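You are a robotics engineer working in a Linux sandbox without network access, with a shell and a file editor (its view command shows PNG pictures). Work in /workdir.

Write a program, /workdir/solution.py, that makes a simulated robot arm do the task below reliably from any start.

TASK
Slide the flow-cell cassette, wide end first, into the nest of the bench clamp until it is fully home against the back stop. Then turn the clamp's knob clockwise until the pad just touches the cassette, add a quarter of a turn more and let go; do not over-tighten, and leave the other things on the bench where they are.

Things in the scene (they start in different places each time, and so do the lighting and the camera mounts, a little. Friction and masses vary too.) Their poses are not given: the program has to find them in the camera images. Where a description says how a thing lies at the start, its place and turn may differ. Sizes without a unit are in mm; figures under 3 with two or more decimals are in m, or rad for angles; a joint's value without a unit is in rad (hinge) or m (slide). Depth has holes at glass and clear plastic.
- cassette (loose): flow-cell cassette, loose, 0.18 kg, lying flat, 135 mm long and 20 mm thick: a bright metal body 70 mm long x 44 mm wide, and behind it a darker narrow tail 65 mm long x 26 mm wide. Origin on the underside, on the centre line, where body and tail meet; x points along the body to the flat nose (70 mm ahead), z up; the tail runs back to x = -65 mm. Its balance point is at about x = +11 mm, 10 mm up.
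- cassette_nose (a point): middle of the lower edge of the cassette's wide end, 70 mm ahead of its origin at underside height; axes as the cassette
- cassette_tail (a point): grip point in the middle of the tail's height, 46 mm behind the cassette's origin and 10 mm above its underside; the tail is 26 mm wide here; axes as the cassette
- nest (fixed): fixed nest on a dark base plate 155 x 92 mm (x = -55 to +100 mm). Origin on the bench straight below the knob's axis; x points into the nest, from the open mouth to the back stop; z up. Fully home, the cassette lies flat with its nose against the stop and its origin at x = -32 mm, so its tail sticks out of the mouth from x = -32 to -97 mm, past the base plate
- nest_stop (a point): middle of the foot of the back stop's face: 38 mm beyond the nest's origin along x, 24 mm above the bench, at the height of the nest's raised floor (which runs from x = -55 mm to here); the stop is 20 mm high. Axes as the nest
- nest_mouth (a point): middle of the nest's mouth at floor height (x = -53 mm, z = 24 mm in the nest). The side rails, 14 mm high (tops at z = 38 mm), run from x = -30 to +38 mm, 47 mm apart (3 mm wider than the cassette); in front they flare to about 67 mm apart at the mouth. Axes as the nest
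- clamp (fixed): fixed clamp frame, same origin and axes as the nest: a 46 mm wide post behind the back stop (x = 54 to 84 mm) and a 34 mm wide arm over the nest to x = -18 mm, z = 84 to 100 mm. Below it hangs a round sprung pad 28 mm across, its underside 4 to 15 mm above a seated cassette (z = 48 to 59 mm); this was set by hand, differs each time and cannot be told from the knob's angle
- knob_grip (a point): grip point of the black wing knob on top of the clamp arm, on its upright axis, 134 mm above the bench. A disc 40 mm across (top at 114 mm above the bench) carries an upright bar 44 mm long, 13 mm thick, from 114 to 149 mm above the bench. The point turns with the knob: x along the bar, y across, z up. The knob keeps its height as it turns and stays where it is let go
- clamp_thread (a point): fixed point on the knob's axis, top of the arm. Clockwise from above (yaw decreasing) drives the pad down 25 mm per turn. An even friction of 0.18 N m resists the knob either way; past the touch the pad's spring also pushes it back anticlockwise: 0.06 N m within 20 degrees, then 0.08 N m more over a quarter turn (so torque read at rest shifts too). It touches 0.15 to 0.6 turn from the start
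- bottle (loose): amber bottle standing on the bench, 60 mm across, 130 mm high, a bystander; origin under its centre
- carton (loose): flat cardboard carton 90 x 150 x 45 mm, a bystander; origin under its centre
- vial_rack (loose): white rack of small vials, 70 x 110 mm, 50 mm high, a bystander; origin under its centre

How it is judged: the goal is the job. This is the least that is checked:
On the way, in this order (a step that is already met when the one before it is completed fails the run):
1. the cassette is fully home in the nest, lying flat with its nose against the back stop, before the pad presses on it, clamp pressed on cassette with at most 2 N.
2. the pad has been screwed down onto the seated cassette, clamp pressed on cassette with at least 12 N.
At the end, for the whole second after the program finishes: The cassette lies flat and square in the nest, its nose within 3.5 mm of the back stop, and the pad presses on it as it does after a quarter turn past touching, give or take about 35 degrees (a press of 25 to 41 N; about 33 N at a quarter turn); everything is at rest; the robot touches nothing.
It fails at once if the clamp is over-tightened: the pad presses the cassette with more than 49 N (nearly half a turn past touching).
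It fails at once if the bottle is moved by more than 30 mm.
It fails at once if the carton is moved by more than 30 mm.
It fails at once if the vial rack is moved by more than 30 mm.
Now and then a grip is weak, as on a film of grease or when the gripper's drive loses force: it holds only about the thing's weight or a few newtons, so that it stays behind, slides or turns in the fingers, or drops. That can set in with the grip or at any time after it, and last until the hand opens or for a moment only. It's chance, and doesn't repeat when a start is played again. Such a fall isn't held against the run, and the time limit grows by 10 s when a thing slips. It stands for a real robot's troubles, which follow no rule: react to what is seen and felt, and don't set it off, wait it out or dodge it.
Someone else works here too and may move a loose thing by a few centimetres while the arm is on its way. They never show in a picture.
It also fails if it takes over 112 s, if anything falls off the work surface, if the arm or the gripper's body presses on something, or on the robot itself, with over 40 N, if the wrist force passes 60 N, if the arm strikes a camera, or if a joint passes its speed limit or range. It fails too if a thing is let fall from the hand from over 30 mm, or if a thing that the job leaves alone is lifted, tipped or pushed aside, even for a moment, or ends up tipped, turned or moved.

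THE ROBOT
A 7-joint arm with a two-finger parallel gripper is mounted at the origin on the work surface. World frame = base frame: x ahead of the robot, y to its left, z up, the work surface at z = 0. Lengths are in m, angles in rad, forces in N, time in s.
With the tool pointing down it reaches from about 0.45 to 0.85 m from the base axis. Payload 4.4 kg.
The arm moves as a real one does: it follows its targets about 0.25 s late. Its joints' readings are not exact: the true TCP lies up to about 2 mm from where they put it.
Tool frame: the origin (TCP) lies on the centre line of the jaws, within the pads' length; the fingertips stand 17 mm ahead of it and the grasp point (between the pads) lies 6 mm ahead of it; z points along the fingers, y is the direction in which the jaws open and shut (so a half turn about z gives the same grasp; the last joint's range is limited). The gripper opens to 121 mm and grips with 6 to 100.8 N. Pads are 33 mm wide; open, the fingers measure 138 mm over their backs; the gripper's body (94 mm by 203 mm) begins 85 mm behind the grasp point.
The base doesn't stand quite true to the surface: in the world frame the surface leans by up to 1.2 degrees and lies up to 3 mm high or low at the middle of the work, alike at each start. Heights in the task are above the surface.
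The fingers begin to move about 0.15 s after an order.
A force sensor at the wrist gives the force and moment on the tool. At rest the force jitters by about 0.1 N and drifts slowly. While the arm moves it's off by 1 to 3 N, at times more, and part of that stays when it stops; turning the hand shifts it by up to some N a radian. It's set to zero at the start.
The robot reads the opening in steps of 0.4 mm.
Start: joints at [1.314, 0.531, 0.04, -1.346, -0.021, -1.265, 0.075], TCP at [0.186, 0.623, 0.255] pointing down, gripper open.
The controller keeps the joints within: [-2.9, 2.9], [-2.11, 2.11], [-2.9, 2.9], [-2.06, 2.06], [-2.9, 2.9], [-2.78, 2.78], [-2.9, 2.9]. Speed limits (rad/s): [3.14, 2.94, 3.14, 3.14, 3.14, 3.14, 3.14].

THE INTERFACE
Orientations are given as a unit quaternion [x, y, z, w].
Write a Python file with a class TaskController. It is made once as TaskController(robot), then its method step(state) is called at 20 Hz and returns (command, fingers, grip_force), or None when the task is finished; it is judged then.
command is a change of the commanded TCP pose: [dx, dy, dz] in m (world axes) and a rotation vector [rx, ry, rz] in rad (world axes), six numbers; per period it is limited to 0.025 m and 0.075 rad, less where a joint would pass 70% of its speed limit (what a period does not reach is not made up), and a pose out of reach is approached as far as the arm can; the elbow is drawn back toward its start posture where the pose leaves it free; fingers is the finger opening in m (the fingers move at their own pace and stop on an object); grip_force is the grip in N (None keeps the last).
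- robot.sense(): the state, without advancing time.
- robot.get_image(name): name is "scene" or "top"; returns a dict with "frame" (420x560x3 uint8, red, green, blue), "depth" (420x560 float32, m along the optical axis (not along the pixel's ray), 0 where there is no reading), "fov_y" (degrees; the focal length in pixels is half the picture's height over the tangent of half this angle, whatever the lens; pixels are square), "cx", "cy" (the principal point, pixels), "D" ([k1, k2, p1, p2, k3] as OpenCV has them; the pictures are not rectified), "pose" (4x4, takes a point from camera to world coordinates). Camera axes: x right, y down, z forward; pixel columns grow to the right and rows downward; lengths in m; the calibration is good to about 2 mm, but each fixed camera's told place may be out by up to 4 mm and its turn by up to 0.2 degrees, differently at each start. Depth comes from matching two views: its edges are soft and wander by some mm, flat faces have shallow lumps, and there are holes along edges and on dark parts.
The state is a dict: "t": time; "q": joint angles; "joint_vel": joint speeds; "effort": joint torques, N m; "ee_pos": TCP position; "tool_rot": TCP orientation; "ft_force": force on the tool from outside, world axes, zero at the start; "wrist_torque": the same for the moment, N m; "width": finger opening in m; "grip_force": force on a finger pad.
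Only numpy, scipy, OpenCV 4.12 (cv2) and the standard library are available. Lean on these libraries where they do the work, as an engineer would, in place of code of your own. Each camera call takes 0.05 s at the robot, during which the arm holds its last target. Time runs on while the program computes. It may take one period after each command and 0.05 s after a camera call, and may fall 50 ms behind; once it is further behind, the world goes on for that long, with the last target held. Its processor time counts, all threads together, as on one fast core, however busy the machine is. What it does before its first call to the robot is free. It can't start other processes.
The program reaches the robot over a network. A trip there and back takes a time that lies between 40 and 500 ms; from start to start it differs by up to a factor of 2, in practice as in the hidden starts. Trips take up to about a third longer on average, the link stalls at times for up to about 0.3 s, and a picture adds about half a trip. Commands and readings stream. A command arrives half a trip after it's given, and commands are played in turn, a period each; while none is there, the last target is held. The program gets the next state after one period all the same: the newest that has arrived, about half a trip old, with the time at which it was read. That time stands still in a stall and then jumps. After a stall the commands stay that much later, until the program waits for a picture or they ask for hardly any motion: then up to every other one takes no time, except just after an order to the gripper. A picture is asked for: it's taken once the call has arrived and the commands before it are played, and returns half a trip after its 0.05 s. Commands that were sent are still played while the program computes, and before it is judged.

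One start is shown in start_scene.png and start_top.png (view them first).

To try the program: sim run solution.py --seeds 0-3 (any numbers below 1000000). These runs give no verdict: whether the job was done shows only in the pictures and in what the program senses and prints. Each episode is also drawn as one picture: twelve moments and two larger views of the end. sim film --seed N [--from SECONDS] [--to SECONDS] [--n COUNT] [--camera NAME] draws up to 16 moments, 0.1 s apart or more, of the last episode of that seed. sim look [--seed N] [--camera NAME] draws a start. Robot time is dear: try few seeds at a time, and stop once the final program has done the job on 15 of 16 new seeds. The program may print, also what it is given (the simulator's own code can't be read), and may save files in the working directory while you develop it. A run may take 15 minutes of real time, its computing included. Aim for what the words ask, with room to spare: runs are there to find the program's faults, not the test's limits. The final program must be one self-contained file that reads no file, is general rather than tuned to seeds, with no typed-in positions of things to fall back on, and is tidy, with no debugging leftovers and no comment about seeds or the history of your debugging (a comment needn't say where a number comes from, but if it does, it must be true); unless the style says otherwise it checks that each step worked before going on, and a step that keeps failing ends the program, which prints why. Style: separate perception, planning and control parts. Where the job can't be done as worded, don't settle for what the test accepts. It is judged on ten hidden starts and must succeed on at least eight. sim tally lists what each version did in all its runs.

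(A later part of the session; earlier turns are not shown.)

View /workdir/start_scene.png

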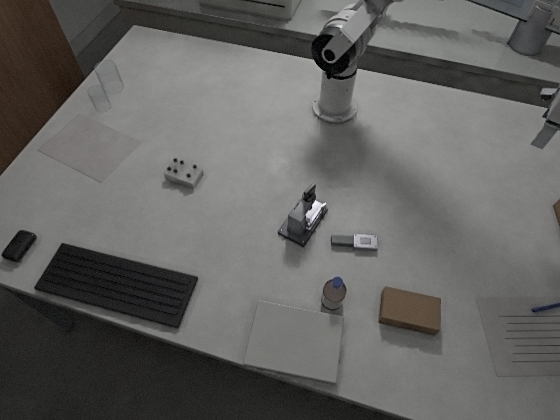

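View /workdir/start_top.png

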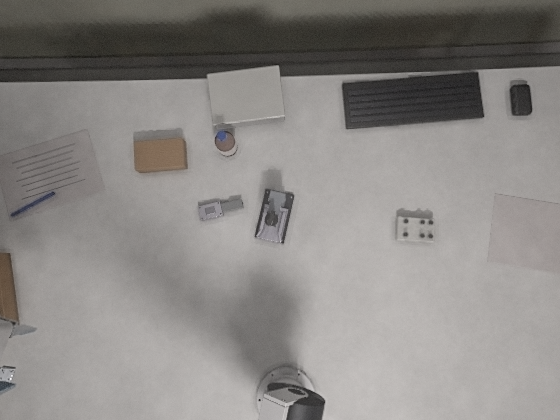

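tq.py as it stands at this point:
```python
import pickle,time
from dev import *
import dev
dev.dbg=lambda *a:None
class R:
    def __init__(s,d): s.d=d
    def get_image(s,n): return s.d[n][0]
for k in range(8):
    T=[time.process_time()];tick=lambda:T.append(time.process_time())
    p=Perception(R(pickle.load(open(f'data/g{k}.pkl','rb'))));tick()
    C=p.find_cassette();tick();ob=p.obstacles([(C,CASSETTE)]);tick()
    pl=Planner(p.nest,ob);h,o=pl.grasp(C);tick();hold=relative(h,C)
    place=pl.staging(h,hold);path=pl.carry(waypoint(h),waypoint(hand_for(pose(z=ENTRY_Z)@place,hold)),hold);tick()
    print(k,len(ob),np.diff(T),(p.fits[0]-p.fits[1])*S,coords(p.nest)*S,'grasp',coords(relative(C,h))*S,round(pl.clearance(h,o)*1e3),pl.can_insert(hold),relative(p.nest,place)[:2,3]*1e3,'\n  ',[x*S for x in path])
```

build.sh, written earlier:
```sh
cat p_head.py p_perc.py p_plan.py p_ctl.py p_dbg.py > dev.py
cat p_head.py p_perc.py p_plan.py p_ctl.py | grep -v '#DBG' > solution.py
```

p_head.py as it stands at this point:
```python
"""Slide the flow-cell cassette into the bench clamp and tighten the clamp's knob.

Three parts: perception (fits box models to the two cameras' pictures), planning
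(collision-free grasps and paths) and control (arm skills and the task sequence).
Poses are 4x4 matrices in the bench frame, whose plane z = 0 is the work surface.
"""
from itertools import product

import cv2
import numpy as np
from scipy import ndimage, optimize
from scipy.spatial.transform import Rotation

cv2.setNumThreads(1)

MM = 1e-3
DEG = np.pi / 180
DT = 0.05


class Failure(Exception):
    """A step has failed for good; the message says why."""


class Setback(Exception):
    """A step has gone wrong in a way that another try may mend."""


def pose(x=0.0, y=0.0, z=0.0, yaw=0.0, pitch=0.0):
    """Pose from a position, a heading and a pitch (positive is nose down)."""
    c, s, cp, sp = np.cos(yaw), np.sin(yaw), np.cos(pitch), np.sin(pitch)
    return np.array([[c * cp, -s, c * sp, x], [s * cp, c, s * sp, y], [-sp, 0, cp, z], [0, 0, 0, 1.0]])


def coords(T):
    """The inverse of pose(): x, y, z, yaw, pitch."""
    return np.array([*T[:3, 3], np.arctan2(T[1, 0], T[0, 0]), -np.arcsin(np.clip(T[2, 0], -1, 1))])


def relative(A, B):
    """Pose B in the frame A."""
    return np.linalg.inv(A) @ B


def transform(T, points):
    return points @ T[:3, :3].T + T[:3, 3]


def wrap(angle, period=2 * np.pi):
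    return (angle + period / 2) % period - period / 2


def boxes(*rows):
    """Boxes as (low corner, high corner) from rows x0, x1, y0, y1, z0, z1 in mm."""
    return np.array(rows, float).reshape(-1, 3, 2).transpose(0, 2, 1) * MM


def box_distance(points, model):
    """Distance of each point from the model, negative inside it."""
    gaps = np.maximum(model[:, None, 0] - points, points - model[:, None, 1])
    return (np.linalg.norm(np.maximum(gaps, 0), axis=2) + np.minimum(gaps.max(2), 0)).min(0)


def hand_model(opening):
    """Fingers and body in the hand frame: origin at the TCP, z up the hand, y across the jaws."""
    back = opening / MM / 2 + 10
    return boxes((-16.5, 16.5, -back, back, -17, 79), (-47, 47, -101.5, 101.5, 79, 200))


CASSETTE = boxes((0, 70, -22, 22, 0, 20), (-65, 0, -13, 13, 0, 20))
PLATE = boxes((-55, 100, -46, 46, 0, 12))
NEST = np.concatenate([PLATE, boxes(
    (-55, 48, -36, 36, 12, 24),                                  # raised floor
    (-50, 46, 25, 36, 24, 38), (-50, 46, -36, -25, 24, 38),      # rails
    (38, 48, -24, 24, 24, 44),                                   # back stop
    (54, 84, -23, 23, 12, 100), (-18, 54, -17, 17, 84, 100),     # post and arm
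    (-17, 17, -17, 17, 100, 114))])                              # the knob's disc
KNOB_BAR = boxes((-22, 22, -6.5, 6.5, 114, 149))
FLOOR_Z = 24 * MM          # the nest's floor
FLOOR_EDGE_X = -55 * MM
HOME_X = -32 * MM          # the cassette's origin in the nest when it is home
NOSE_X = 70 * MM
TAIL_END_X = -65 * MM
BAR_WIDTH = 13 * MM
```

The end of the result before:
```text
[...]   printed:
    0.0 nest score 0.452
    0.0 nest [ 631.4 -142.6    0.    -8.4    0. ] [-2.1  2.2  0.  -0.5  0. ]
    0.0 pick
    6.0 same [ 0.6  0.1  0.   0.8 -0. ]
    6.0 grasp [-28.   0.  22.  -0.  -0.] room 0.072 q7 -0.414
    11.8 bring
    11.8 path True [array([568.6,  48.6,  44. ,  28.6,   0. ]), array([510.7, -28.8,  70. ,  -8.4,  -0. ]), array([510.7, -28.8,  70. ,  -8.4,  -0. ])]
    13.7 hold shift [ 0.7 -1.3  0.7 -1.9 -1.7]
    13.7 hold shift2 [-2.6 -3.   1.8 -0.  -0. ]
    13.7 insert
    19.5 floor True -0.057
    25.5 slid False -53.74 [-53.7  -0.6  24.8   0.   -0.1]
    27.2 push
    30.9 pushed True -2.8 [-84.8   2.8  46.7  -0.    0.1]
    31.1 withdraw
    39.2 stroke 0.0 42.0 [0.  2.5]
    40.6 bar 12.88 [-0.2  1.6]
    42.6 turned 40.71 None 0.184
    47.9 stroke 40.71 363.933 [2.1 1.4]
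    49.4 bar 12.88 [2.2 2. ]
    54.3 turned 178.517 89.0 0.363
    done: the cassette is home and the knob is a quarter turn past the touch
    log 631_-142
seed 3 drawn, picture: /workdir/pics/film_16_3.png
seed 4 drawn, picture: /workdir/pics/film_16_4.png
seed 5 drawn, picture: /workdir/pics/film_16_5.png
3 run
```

```bash
cd /workdir; python3 pl.py 534_-132; cp a.png b.png; python3 pl.py 631_-142
```

View /workdir/b.png

View /workdir/a.png

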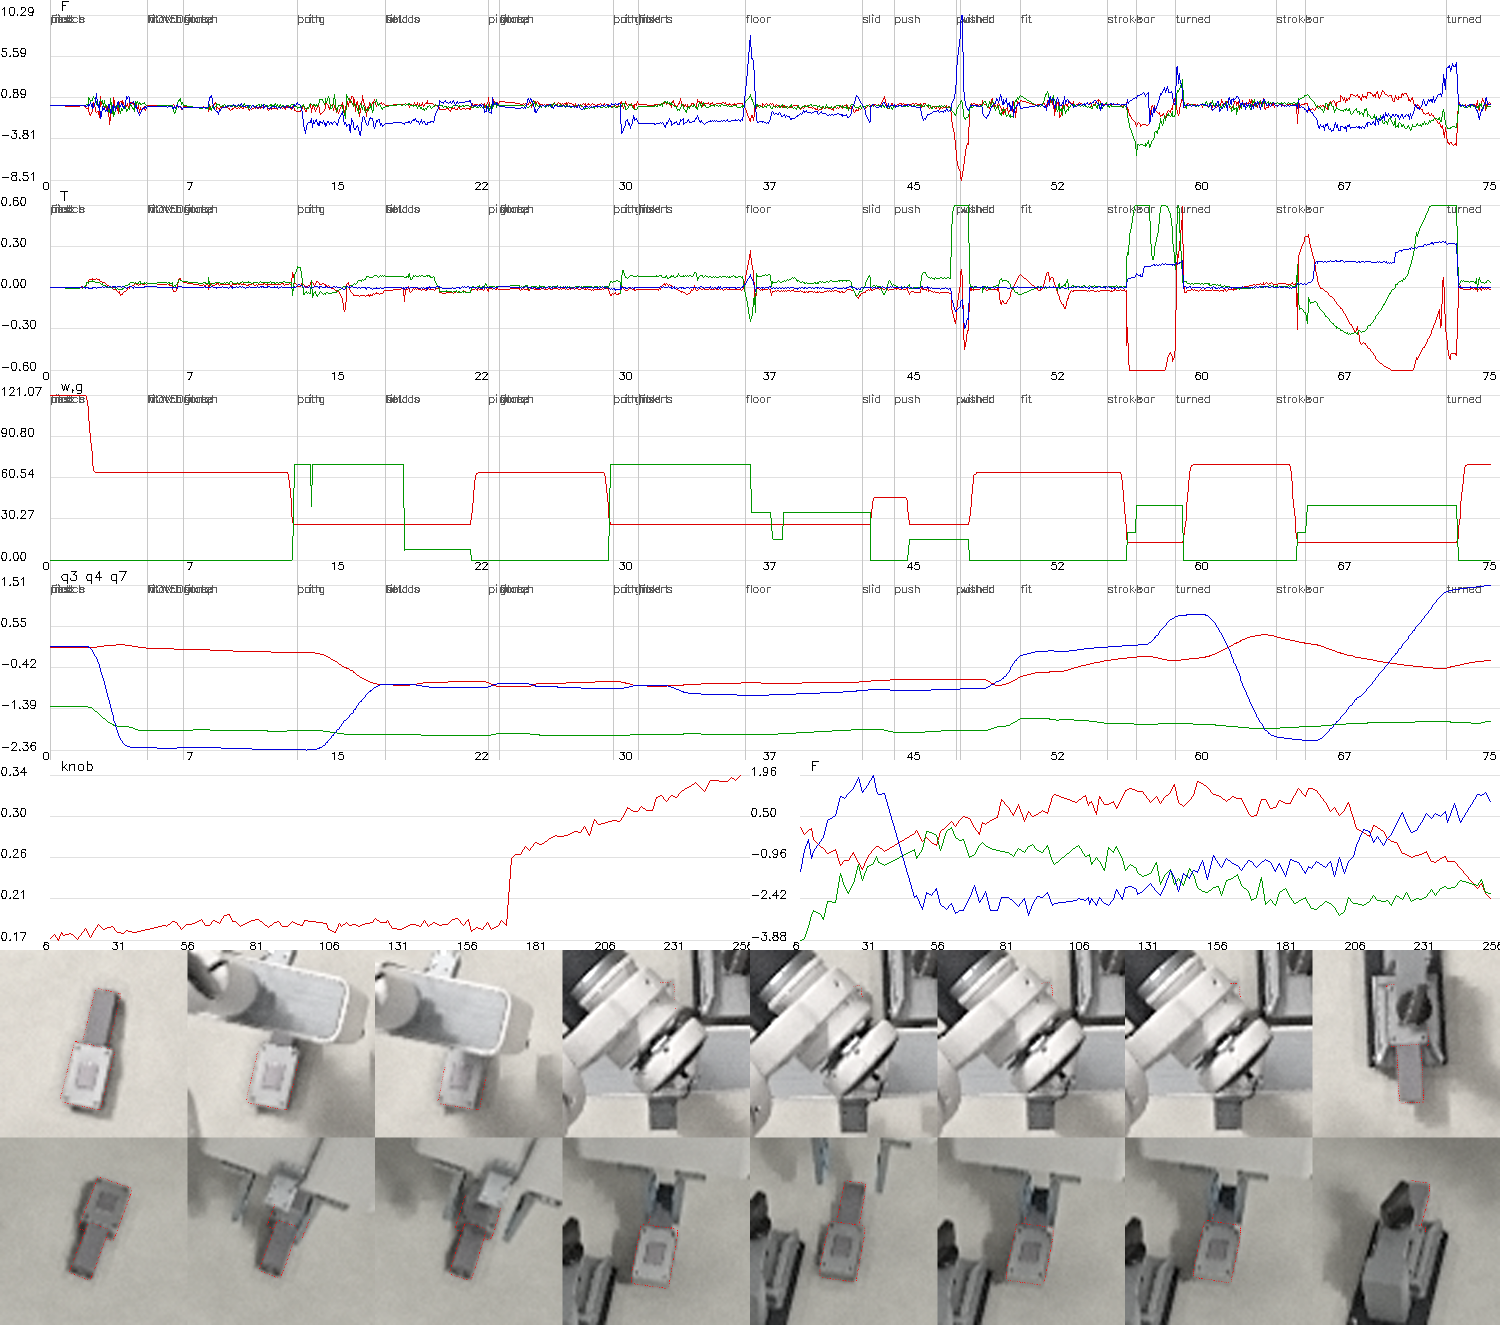

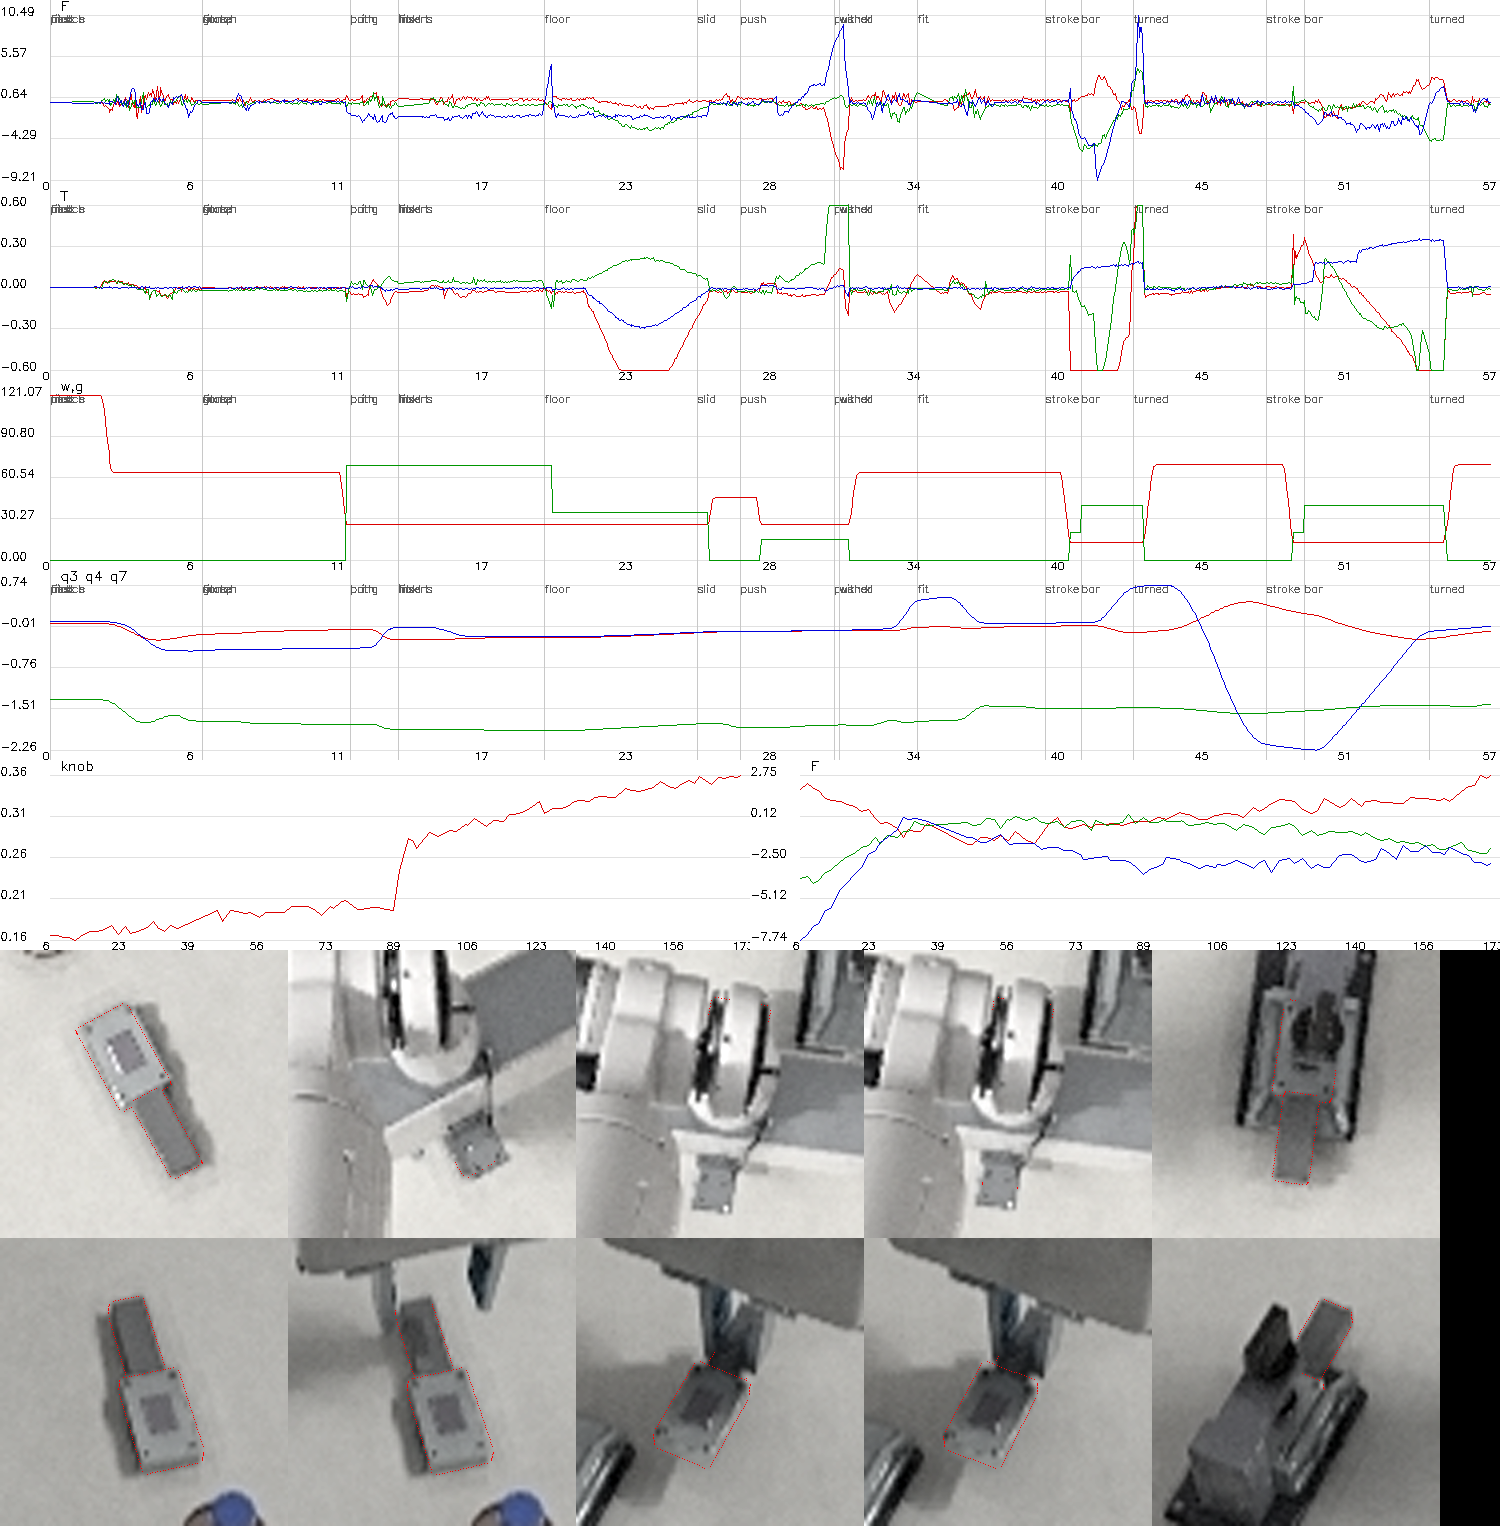

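```bash
cd /workdir; cat > hm.py <<'E'
import pickle
from dev import *
import dev
dev.dbg=lambda *a:None
d=pickle.load(open('probe.pkl','rb'))
class R:
    i={'top':-1,'scene':-1}
    def get_image(s,n): s.i[n]+=1;return d['im'][n][s.i[n]]
p=Perception(R());L=d['log'];P=[]
for k,i in enumerate((470,615,675,768)):
    p.look();H=pose(*L[i]['now'])
    for c in p.cameras:
        ok=cv2.morphologyEx(c.depth,cv2.MORPH_GRADIENT,np.ones((3,3)))<.02;c.depth=c.depth*ok
        P.append(transform(np.linalg.inv(H),c.cloud())*1e3)
P=np.vstack(P);P=P[(abs(P[:,:2])<200).all(1)&(P[:,2]>-25)&(P[:,2]<350)]
ims=[]
for a,b,c in((0,2,1),(1,2,0),(0,1,2)):
    im=np.full((800,800,3),255,'u1')
    for v in range(-200,400,50):
        cv2.line(im,(400+2*v,0),(400+2*v,800),(220,)*3);y=(740 if b==2 else 400)-2*v;cv2.line(im,(0,y),(800,y),(220,)*3);cv2.putText(im,str(v),(0,y),0,.4,0);cv2.putText(im,str(v),(400+2*v,795),0,.4,0)
    Q=P if b==2 else P[P[:,2]<200]
    col=cv2.applyColorMap(np.clip(Q[:,c]+(128 if c<2 else 25),0,255).astype('u1'),cv2.COLORMAP_TURBO)[:,0]
    for q,k in zip(Q,col): cv2.circle(im,(int(400+2*q[a]),int((740 if b==2 else 400)-2*q[b])),1,k.tolist(),-1)
    ims.append(im)
cv2.imwrite('a.png',np.hstack(ims))
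E
python3 hm.py; sim film --seed 3 --from 9 --to 16 --n 4
```

View /workdir/a.png

```text
picture: /workdir/pics/part_0_3.png
```

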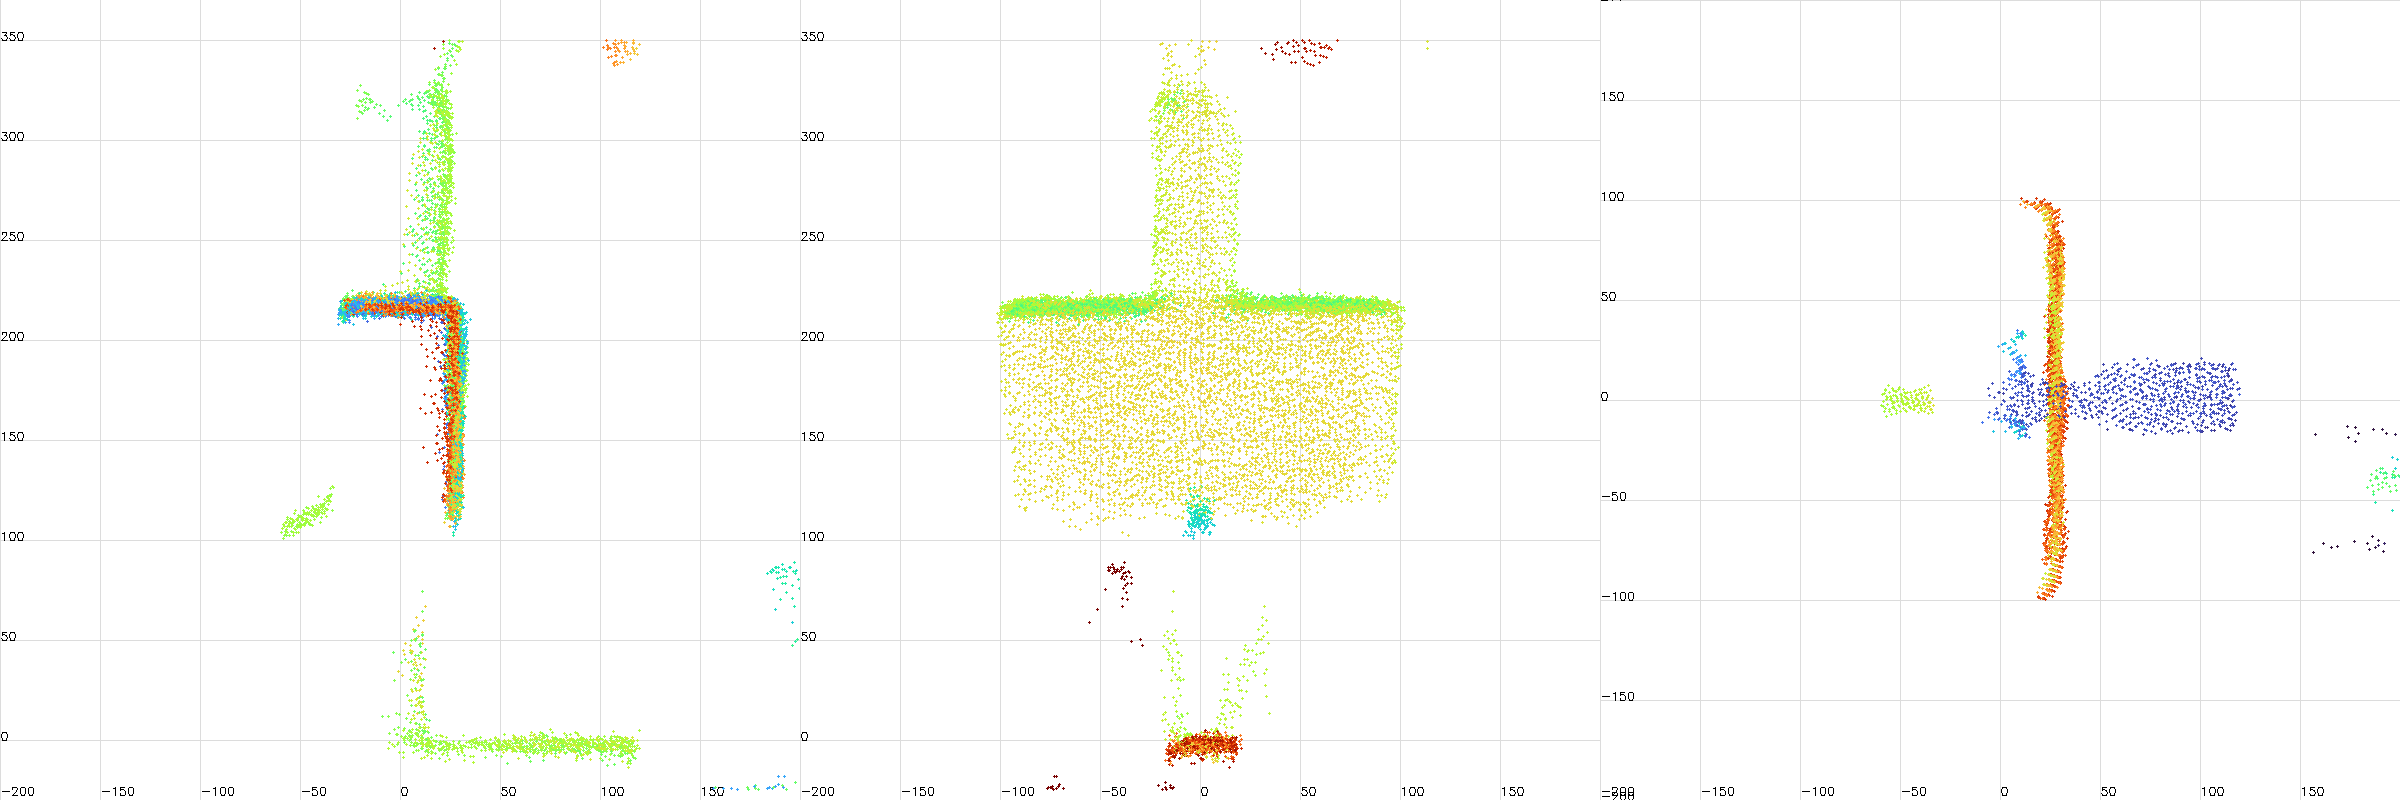

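```bash
cd /workdir; python3 - <<'E'
s=open('p_head.py').read()
s=s.replace('''"""Fingers and body in''','''"""Fingers, body and rear bracket in''').replace("(-47, 47, -101.5, 101.5, 79, 200))","(-47, 36, -101.5, 101.5, 79, 220),\n                 (-68, -47, -22, 22, 79, 140))")
s=s.replace('"""Fingers, body and rear bracket in the hand frame: origin at the TCP, z up the hand, y across the jaws."""','"""Fingers, body and rear bracket; the hand frame has its origin at the TCP, z up the hand, y across the jaws."""')
open('p_head.py','w').write(s)
E
sh build.sh; python3 tq.py | grep grasp | cut -c100-220
mk(){ cat dev.py > $1; cat >> $1 <<E

def since(n,k=0):
    t=[t for t,m in EV if m==n]
    return G['arm'].time-t[k] if len(t)>k else -1
def inject(arm,c):
    if $2: return c[0],0.06,c[2]
    if $3: return c[0],c[1],6.0
    return c
E
}
mk injB.py "1.6<since('path')<2.0" "since('bar',1)>2.5 and since('stroke',2)<0"
mk injC.py "2.6<since('floor')<3.2" "2<since('bar',1)<2.4"
mk injD.py "1.9<since('hold shift2')<2.3" "False"
F='match \|nest score\| path '
sim run injB.py --seeds 7 | grep -v "$F"; sim run injC.py --seeds 8 | grep -v "$F"; sim run injD.py --seeds 9 | grep -v "$F"
```

```text
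[-28.   0.  22.  -0.  -0.] 100 True [-135.   95.] 
[-28.    0.   22.7  -0.    2.5] 18 True [-108.   95.] 
    0.   22.7  -0.    2.5] 15 True [-60.  95.] 
[-28.   0.  22.   0.  -0.] 100 True [-85.  95.] 
[-28.  -0.  22.   0.  -0.] 100 True [-135.   95.] 
[-28.   0.  22.  -0.  -0.] 100 True [-108.   95.] 
 0. 22. -0. -0.] 25 False [-135.   95.] 
[-28.   0.  22.  -0.  -0.] 72 True [-108.   95.] 
seed 7: ran (87.11 s, 1.71 s of it while the program computed)
  peaks (forces smoothed over 0.04 s; joint_speed as a share of its limit): {'wrist_N': 11.2, 'joint_speed': 0.46}
  printed:
    0.0 nest [559.7 -10.6   0.  -11.    0. ] [ 1.6 -2.2  0.  -0.2  0. ]
    0.0 fit [ -70.6  119.7    0.  -176.6   -0. ] depth only [-0.8 -0.1  0.   1.2  0. ] 816
    0.0 pick
    8.5 fit [ -70.4  120.1    0.  -176.4   -0. ] depth only [-0.5 -1.1  0.   0.1  0. ] 330
    8.5 same [-0.3 -0.4  0.   0.2 -0. ]
    8.5 grasp [25.  0. 22. -0. -0.] room 0.025 q7 3.522
    14.5 bring
    17.6 s: the cassette has slipped out of the fingers; looking again
    17.6 withdraw
    21.3 fit [  4.2  -9.8 -13.7  27.3 -16.8] depth only [-3.2 -1.9  4.8 -3.   7.2] 4
    21.3 fit [ -88.9  160.1    0.  -153.9   -0. ] depth only [-0.3 -0.2  0.   0.6  0. ] 822
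    21.3 pick
    26.4 fit [ -87.4  158.7    0.  -149.8   -0. ] depth only [-0.5  1.   0.   0.   0. ] 400
    26.4 same [-0.6  1.9  0.   4.2 -0. ]
    26.4 grasp [-28.  -0.  22.  -0.  -0.] room 0.058 q7 3.19
    32.0 bring
    37.4 fit [-90.   93.9  46.5  -1.   -0.4] depth only [ 0.3 -1.2  1.   1.  -0.2] 492
    37.4 hold shift [-5.  -1.1 -1.5 -1.  -0.4]
    37.4 fit [-89.8  92.8  47.2   0.   -0. ] depth only [-0.  -0.1  0.6  0.   0. ] 487
    37.4 hold shift2 [-4.8 -2.2 -0.8  0.  -0. ]
    37.4 insert
    42.9 floor True 0.659
    48.8 slid False -55.875 [-55.9   0.3  28.2  -0.   -0.1]
    50.5 push
    55.2 pushed True 1.049 [-81.    2.9  46.7  -0.    0.1]
    55.4 withdraw
    58.5 fit [-30.6   2.5  23.3   0.8  -0.7] depth only [-2.1 -0.3  0.2 -1.3  1. ] 356
    65.3 stroke 0.0 42.0 [0.  2.5]
    66.9 bar 12.88 [0.8 3.9]
    69.0 turned 40.549 None 0.204
    70.7 stroke 40.549 328.257 [4.4 2.5]
    72.3 bar 12.88 [4.6 3. ]
    76.4 s: the knob does not follow the hand; gripping it anew
    78.7 stroke 146.791 328.308 [4.9 2.1]
    80.3 bar 12.88 [5.2 1.9]
    83.3 turned 218.86 130.0 0.35
    done: the cassette is home and the knob is a quarter turn past the touch
    log 559_-10
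seed 7 drawn, picture: /workdir/pics/film_17_7.png
1 run
seed 8: ran (27.73 s, 1.51 s of it while the program computed)
  peaks (forces smoothed over 0.04 s; joint_speed as a share of its limit): {'wrist_N': 26.26, 'joint_speed': 0.25}; upsets: ['cassette was moved 16 mm at 3.5 s']
  printed:
    0.0 nest [674.7  73.6   0.   11.6   0. ] [-1.   0.   0.   0.1  0. ]
    0.0 fit [-179.1  128.5    0.    42.2   -0. ] depth only [0.8 0.5 0.  2.4 0. ] 819
    0.0 pick
    5.2 fit [-169.1  138.9    0.    42.7   -0. ] depth only [-1.9  0.2  0.   0.2  0. ] 385
    5.2 MOVED [14.4  1.   0.   0.4 -0. ]
    6.7 fit [-169.6  142.1    0.    39.6   -0. ] depth only [-0.7 -0.4  0.   0.5  0. ] 333
    6.7 same [ 1.8  2.6  0.  -3.1 -0. ]
    6.7 grasp [-28.   0.  22.  -0.  -0.] room 0.084 q7 -0.683
    12.2 bring
    14.1 fit [-158.5   91.2   44.     1.4   -0.9] depth only [ 0.5 -0.5  0.3  0.  -0. ] 516
    14.1 hold shift [ 6.5 -3.8 -4.   1.4 -0.9]
    14.1 fit [-158.5   91.8   44.4   -0.    -0. ] depth only [-0.1 -0.7  0.8  0.   0. ] 498
    14.1 hold shift2 [ 6.5 -3.2 -3.6  0.  -0. ]
    14.1 insert
    18.8 floor True 4.409
    22.7 s: the cassette has slipped out of the fingers; looking again
    22.7 withdraw
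    25.4 fit [-36.5   8.2  13.3 -13.9  13.2] depth only [-6.2 -6.1  2.7  5.8  1.9] 161
    25.4 fit [  78.3 -377.7    0.    77.3   -0. ] depth only [ 7.9 -5.2  0.  -4.8  0. ] 919
    25.4 pick
    stopped: there is no room for the hand round the cassette
    log 674_73
seed 8 drawn, picture: /workdir/pics/film_18_8.png
1 run
seed 9: stopped at 122.01 s: out of time (122.01 s, 3.19 s of it while the program computed)
  peaks (forces smoothed over 0.04 s; joint_speed as a share of its limit): {'wrist_N': 14.07, 'joint_speed': 0.37}; upsets: ['cassette was moved 22 mm at 3.7 s']
  printed:
    0.0 nest [563.5 -40.6   0.   10.9   0. ] [ 6.4 -2.7  0.  -0.   0. ]
    0.0 fit [-19.4 236.4   0.   13.   -0. ] depth only [-1.7 -1.8  0.  -0.8  0. ] 758
    0.0 pick
    5.2 fit [-40.6 228.2   0.   13.8  -0. ] depth only [-0.9 -0.5  0.  -1.   0. ] 293
    5.2 MOVED [-22.5  -3.2   0.    0.9  -0. ]
    7.1 fit [-40.1 228.6   0.   14.   -0. ] depth only [-3.2 -1.4  0.  -0.   0. ] 319
    7.1 same [ 0.5  0.2  0.   0.2 -0. ]
    7.1 grasp [-28.   0.  22.   0.  -0.] room 0.1 q7 -0.168
    13.1 bring
    13.9 s: the cassette has slipped out of the fingers; looking again
    13.9 withdraw
    17.2 fit [  8.7 -10.4 -32.5   7.3  11.6] depth only [-0.2  3.5 -9.2  2.2  2.7] 0
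    17.2 fit [-42.3 229.6   0.   15.2  -0. ] depth only [ 0.2 -1.4  0.  -1.1  0. ] 758
    17.2 pick
    21.3 fit [-41.3 230.4   0.   16.6  -0. ] depth only [-2.6 -1.2  0.  -1.8  0. ] 370
    21.3 same [ 1.2  0.5  0.   1.3 -0. ]
    21.3 grasp [-28.   0.  22.   0.  -0.] room 0.1 q7 -0.198
    27.1 bring
    29.2 fit [-108.4   94.9   47.5    1.5   -1.5] depth only [ 0.1 -0.5 -0.1  0.4  0. ] 322
    29.2 hold shift [-0.4 -0.1 -0.5  1.5 -1.5]
    29.2 fit [-109.    94.1   48.7   -0.    -0. ] depth only [ 0.5  0.1 -0.6  0.   0. ] 311
    29.2 hold shift2 [-1.  -0.9  0.7 -0.  -0. ]
    29.2 insert
    32.3 s: the cassette has slipped out of the fingers; looking again
    32.3 withdraw
    34.8 fit [-71.6  14.8 -10.2   8.1  17.7] depth only [-10.    0.   -0.4   6.7   3.4] 191
    34.8 fit [-129.6    7.7    0.   -12.4   -0. ] depth only [-0.6 -0.1  0.   0.8  0. ] 544
    34.8 fit [-130.6    7.9   -1.3  -12.4   -1.3] depth only [-0.7 -1.2 -0.5  3.7 -1.2] 539
    34.8 pick
    39.2 fit [-129.8    6.6    0.   -11.3   -0. ] depth only [-0.8 -0.8  0.   0.2  0. ] 177
    39.2 same [ 0.  -1.2  0.   1.1 -0. ]
    39.2 grasp [-28.   0.  22.   0.  -0.] room 0.077 q7 -0.62
    45.1 bring
    47.2 fit [-108.7   94.9   46.7   -0.9   -0.9] depth only [ 0.5 -0.8  0.6  0.4 -0.2] 319
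    47.2 hold shift [-0.7 -0.1 -1.3 -0.9 -0.9]
    47.2 fit [-109.2   93.8   47.4   -0.    -0. ] depth only [ 0.9  0.2 -0.3  0.   0. ] 318
    47.2 hold shift2 [-1.2 -1.2 -0.6 -0.  -0. ]
    47.2 insert
    52.7 floor True 0.813
    54.9 slid True -99.781 [-99.8  -0.3  26.3  -0.1   0. ]
    57.5 set down
    62.7 s: the cassette has caught on its way in; looking again
    62.7 withdraw
    65.6 fit [  7.2  -6.1 -31.7   3.7  16.8] depth only [10.3  7.3  1.5 -1.1 -8.2] 0
    65.6 fit [-107.5   96.5    0.    -0.7   -0. ] depth only [-0.1 -0.5  0.  -0.6  0. ] 768
    65.6 pick
    69.7 fit [-106.4   95.7    0.    -0.    -0. ] depth only [-0.3  0.2  0.  -0.7  0. ] 380
    69.7 same [ 1.1 -0.8  0.   0.6 -0. ]
    69.7 grasp [-28.   0.  22.  -0.  -0.] room 0.065 q7 -0.588
    75.6 bring
    76.9 fit [-108.    95.3   47.9    0.2   -1.2] depth only [ 2.   0.6 -0.6 -0.4 -1.5] 333
    76.9 hold shift [-0.   0.3 -0.1  0.2 -1.2]
    76.9 fit [-108.4   95.4   48.6    0.    -0. ] depth only [0.2 0.1 0.2 0.  0. ] 331
    76.9 hold shift2 [-0.4  0.4  0.6 -0.  -0. ]
    76.9 insert
    82.5 floor True 0.837
    88.8 slid False -51.818 [-51.8  -0.2  25.7  -0.   -0.1]
    90.6 push
    95.0 pushed True 0.557 [-81.4   0.   47.    0.    0.1]
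    95.2 withdraw
    98.2 fit [-31.2   2.   21.3   0.2   2.6] depth only [-0.7 -0.8  0.6 -0.7 -2.2] 270
    102.9 stroke 0.0 42.0 [-0.  -0.6]
    104.5 bar 12.88 [-0.1 -1.7]
    106.5 turned 40.61 None 0.174
    112.1 stroke 40.61 367.637 [-0.2 -1.7]
    113.8 bar 12.88 [-0.  -1.4]
    120.2 turned 233.511 144.0 0.369
seed 9 drawn, picture: /workdir/pics/film_19_9.png
1 run
```

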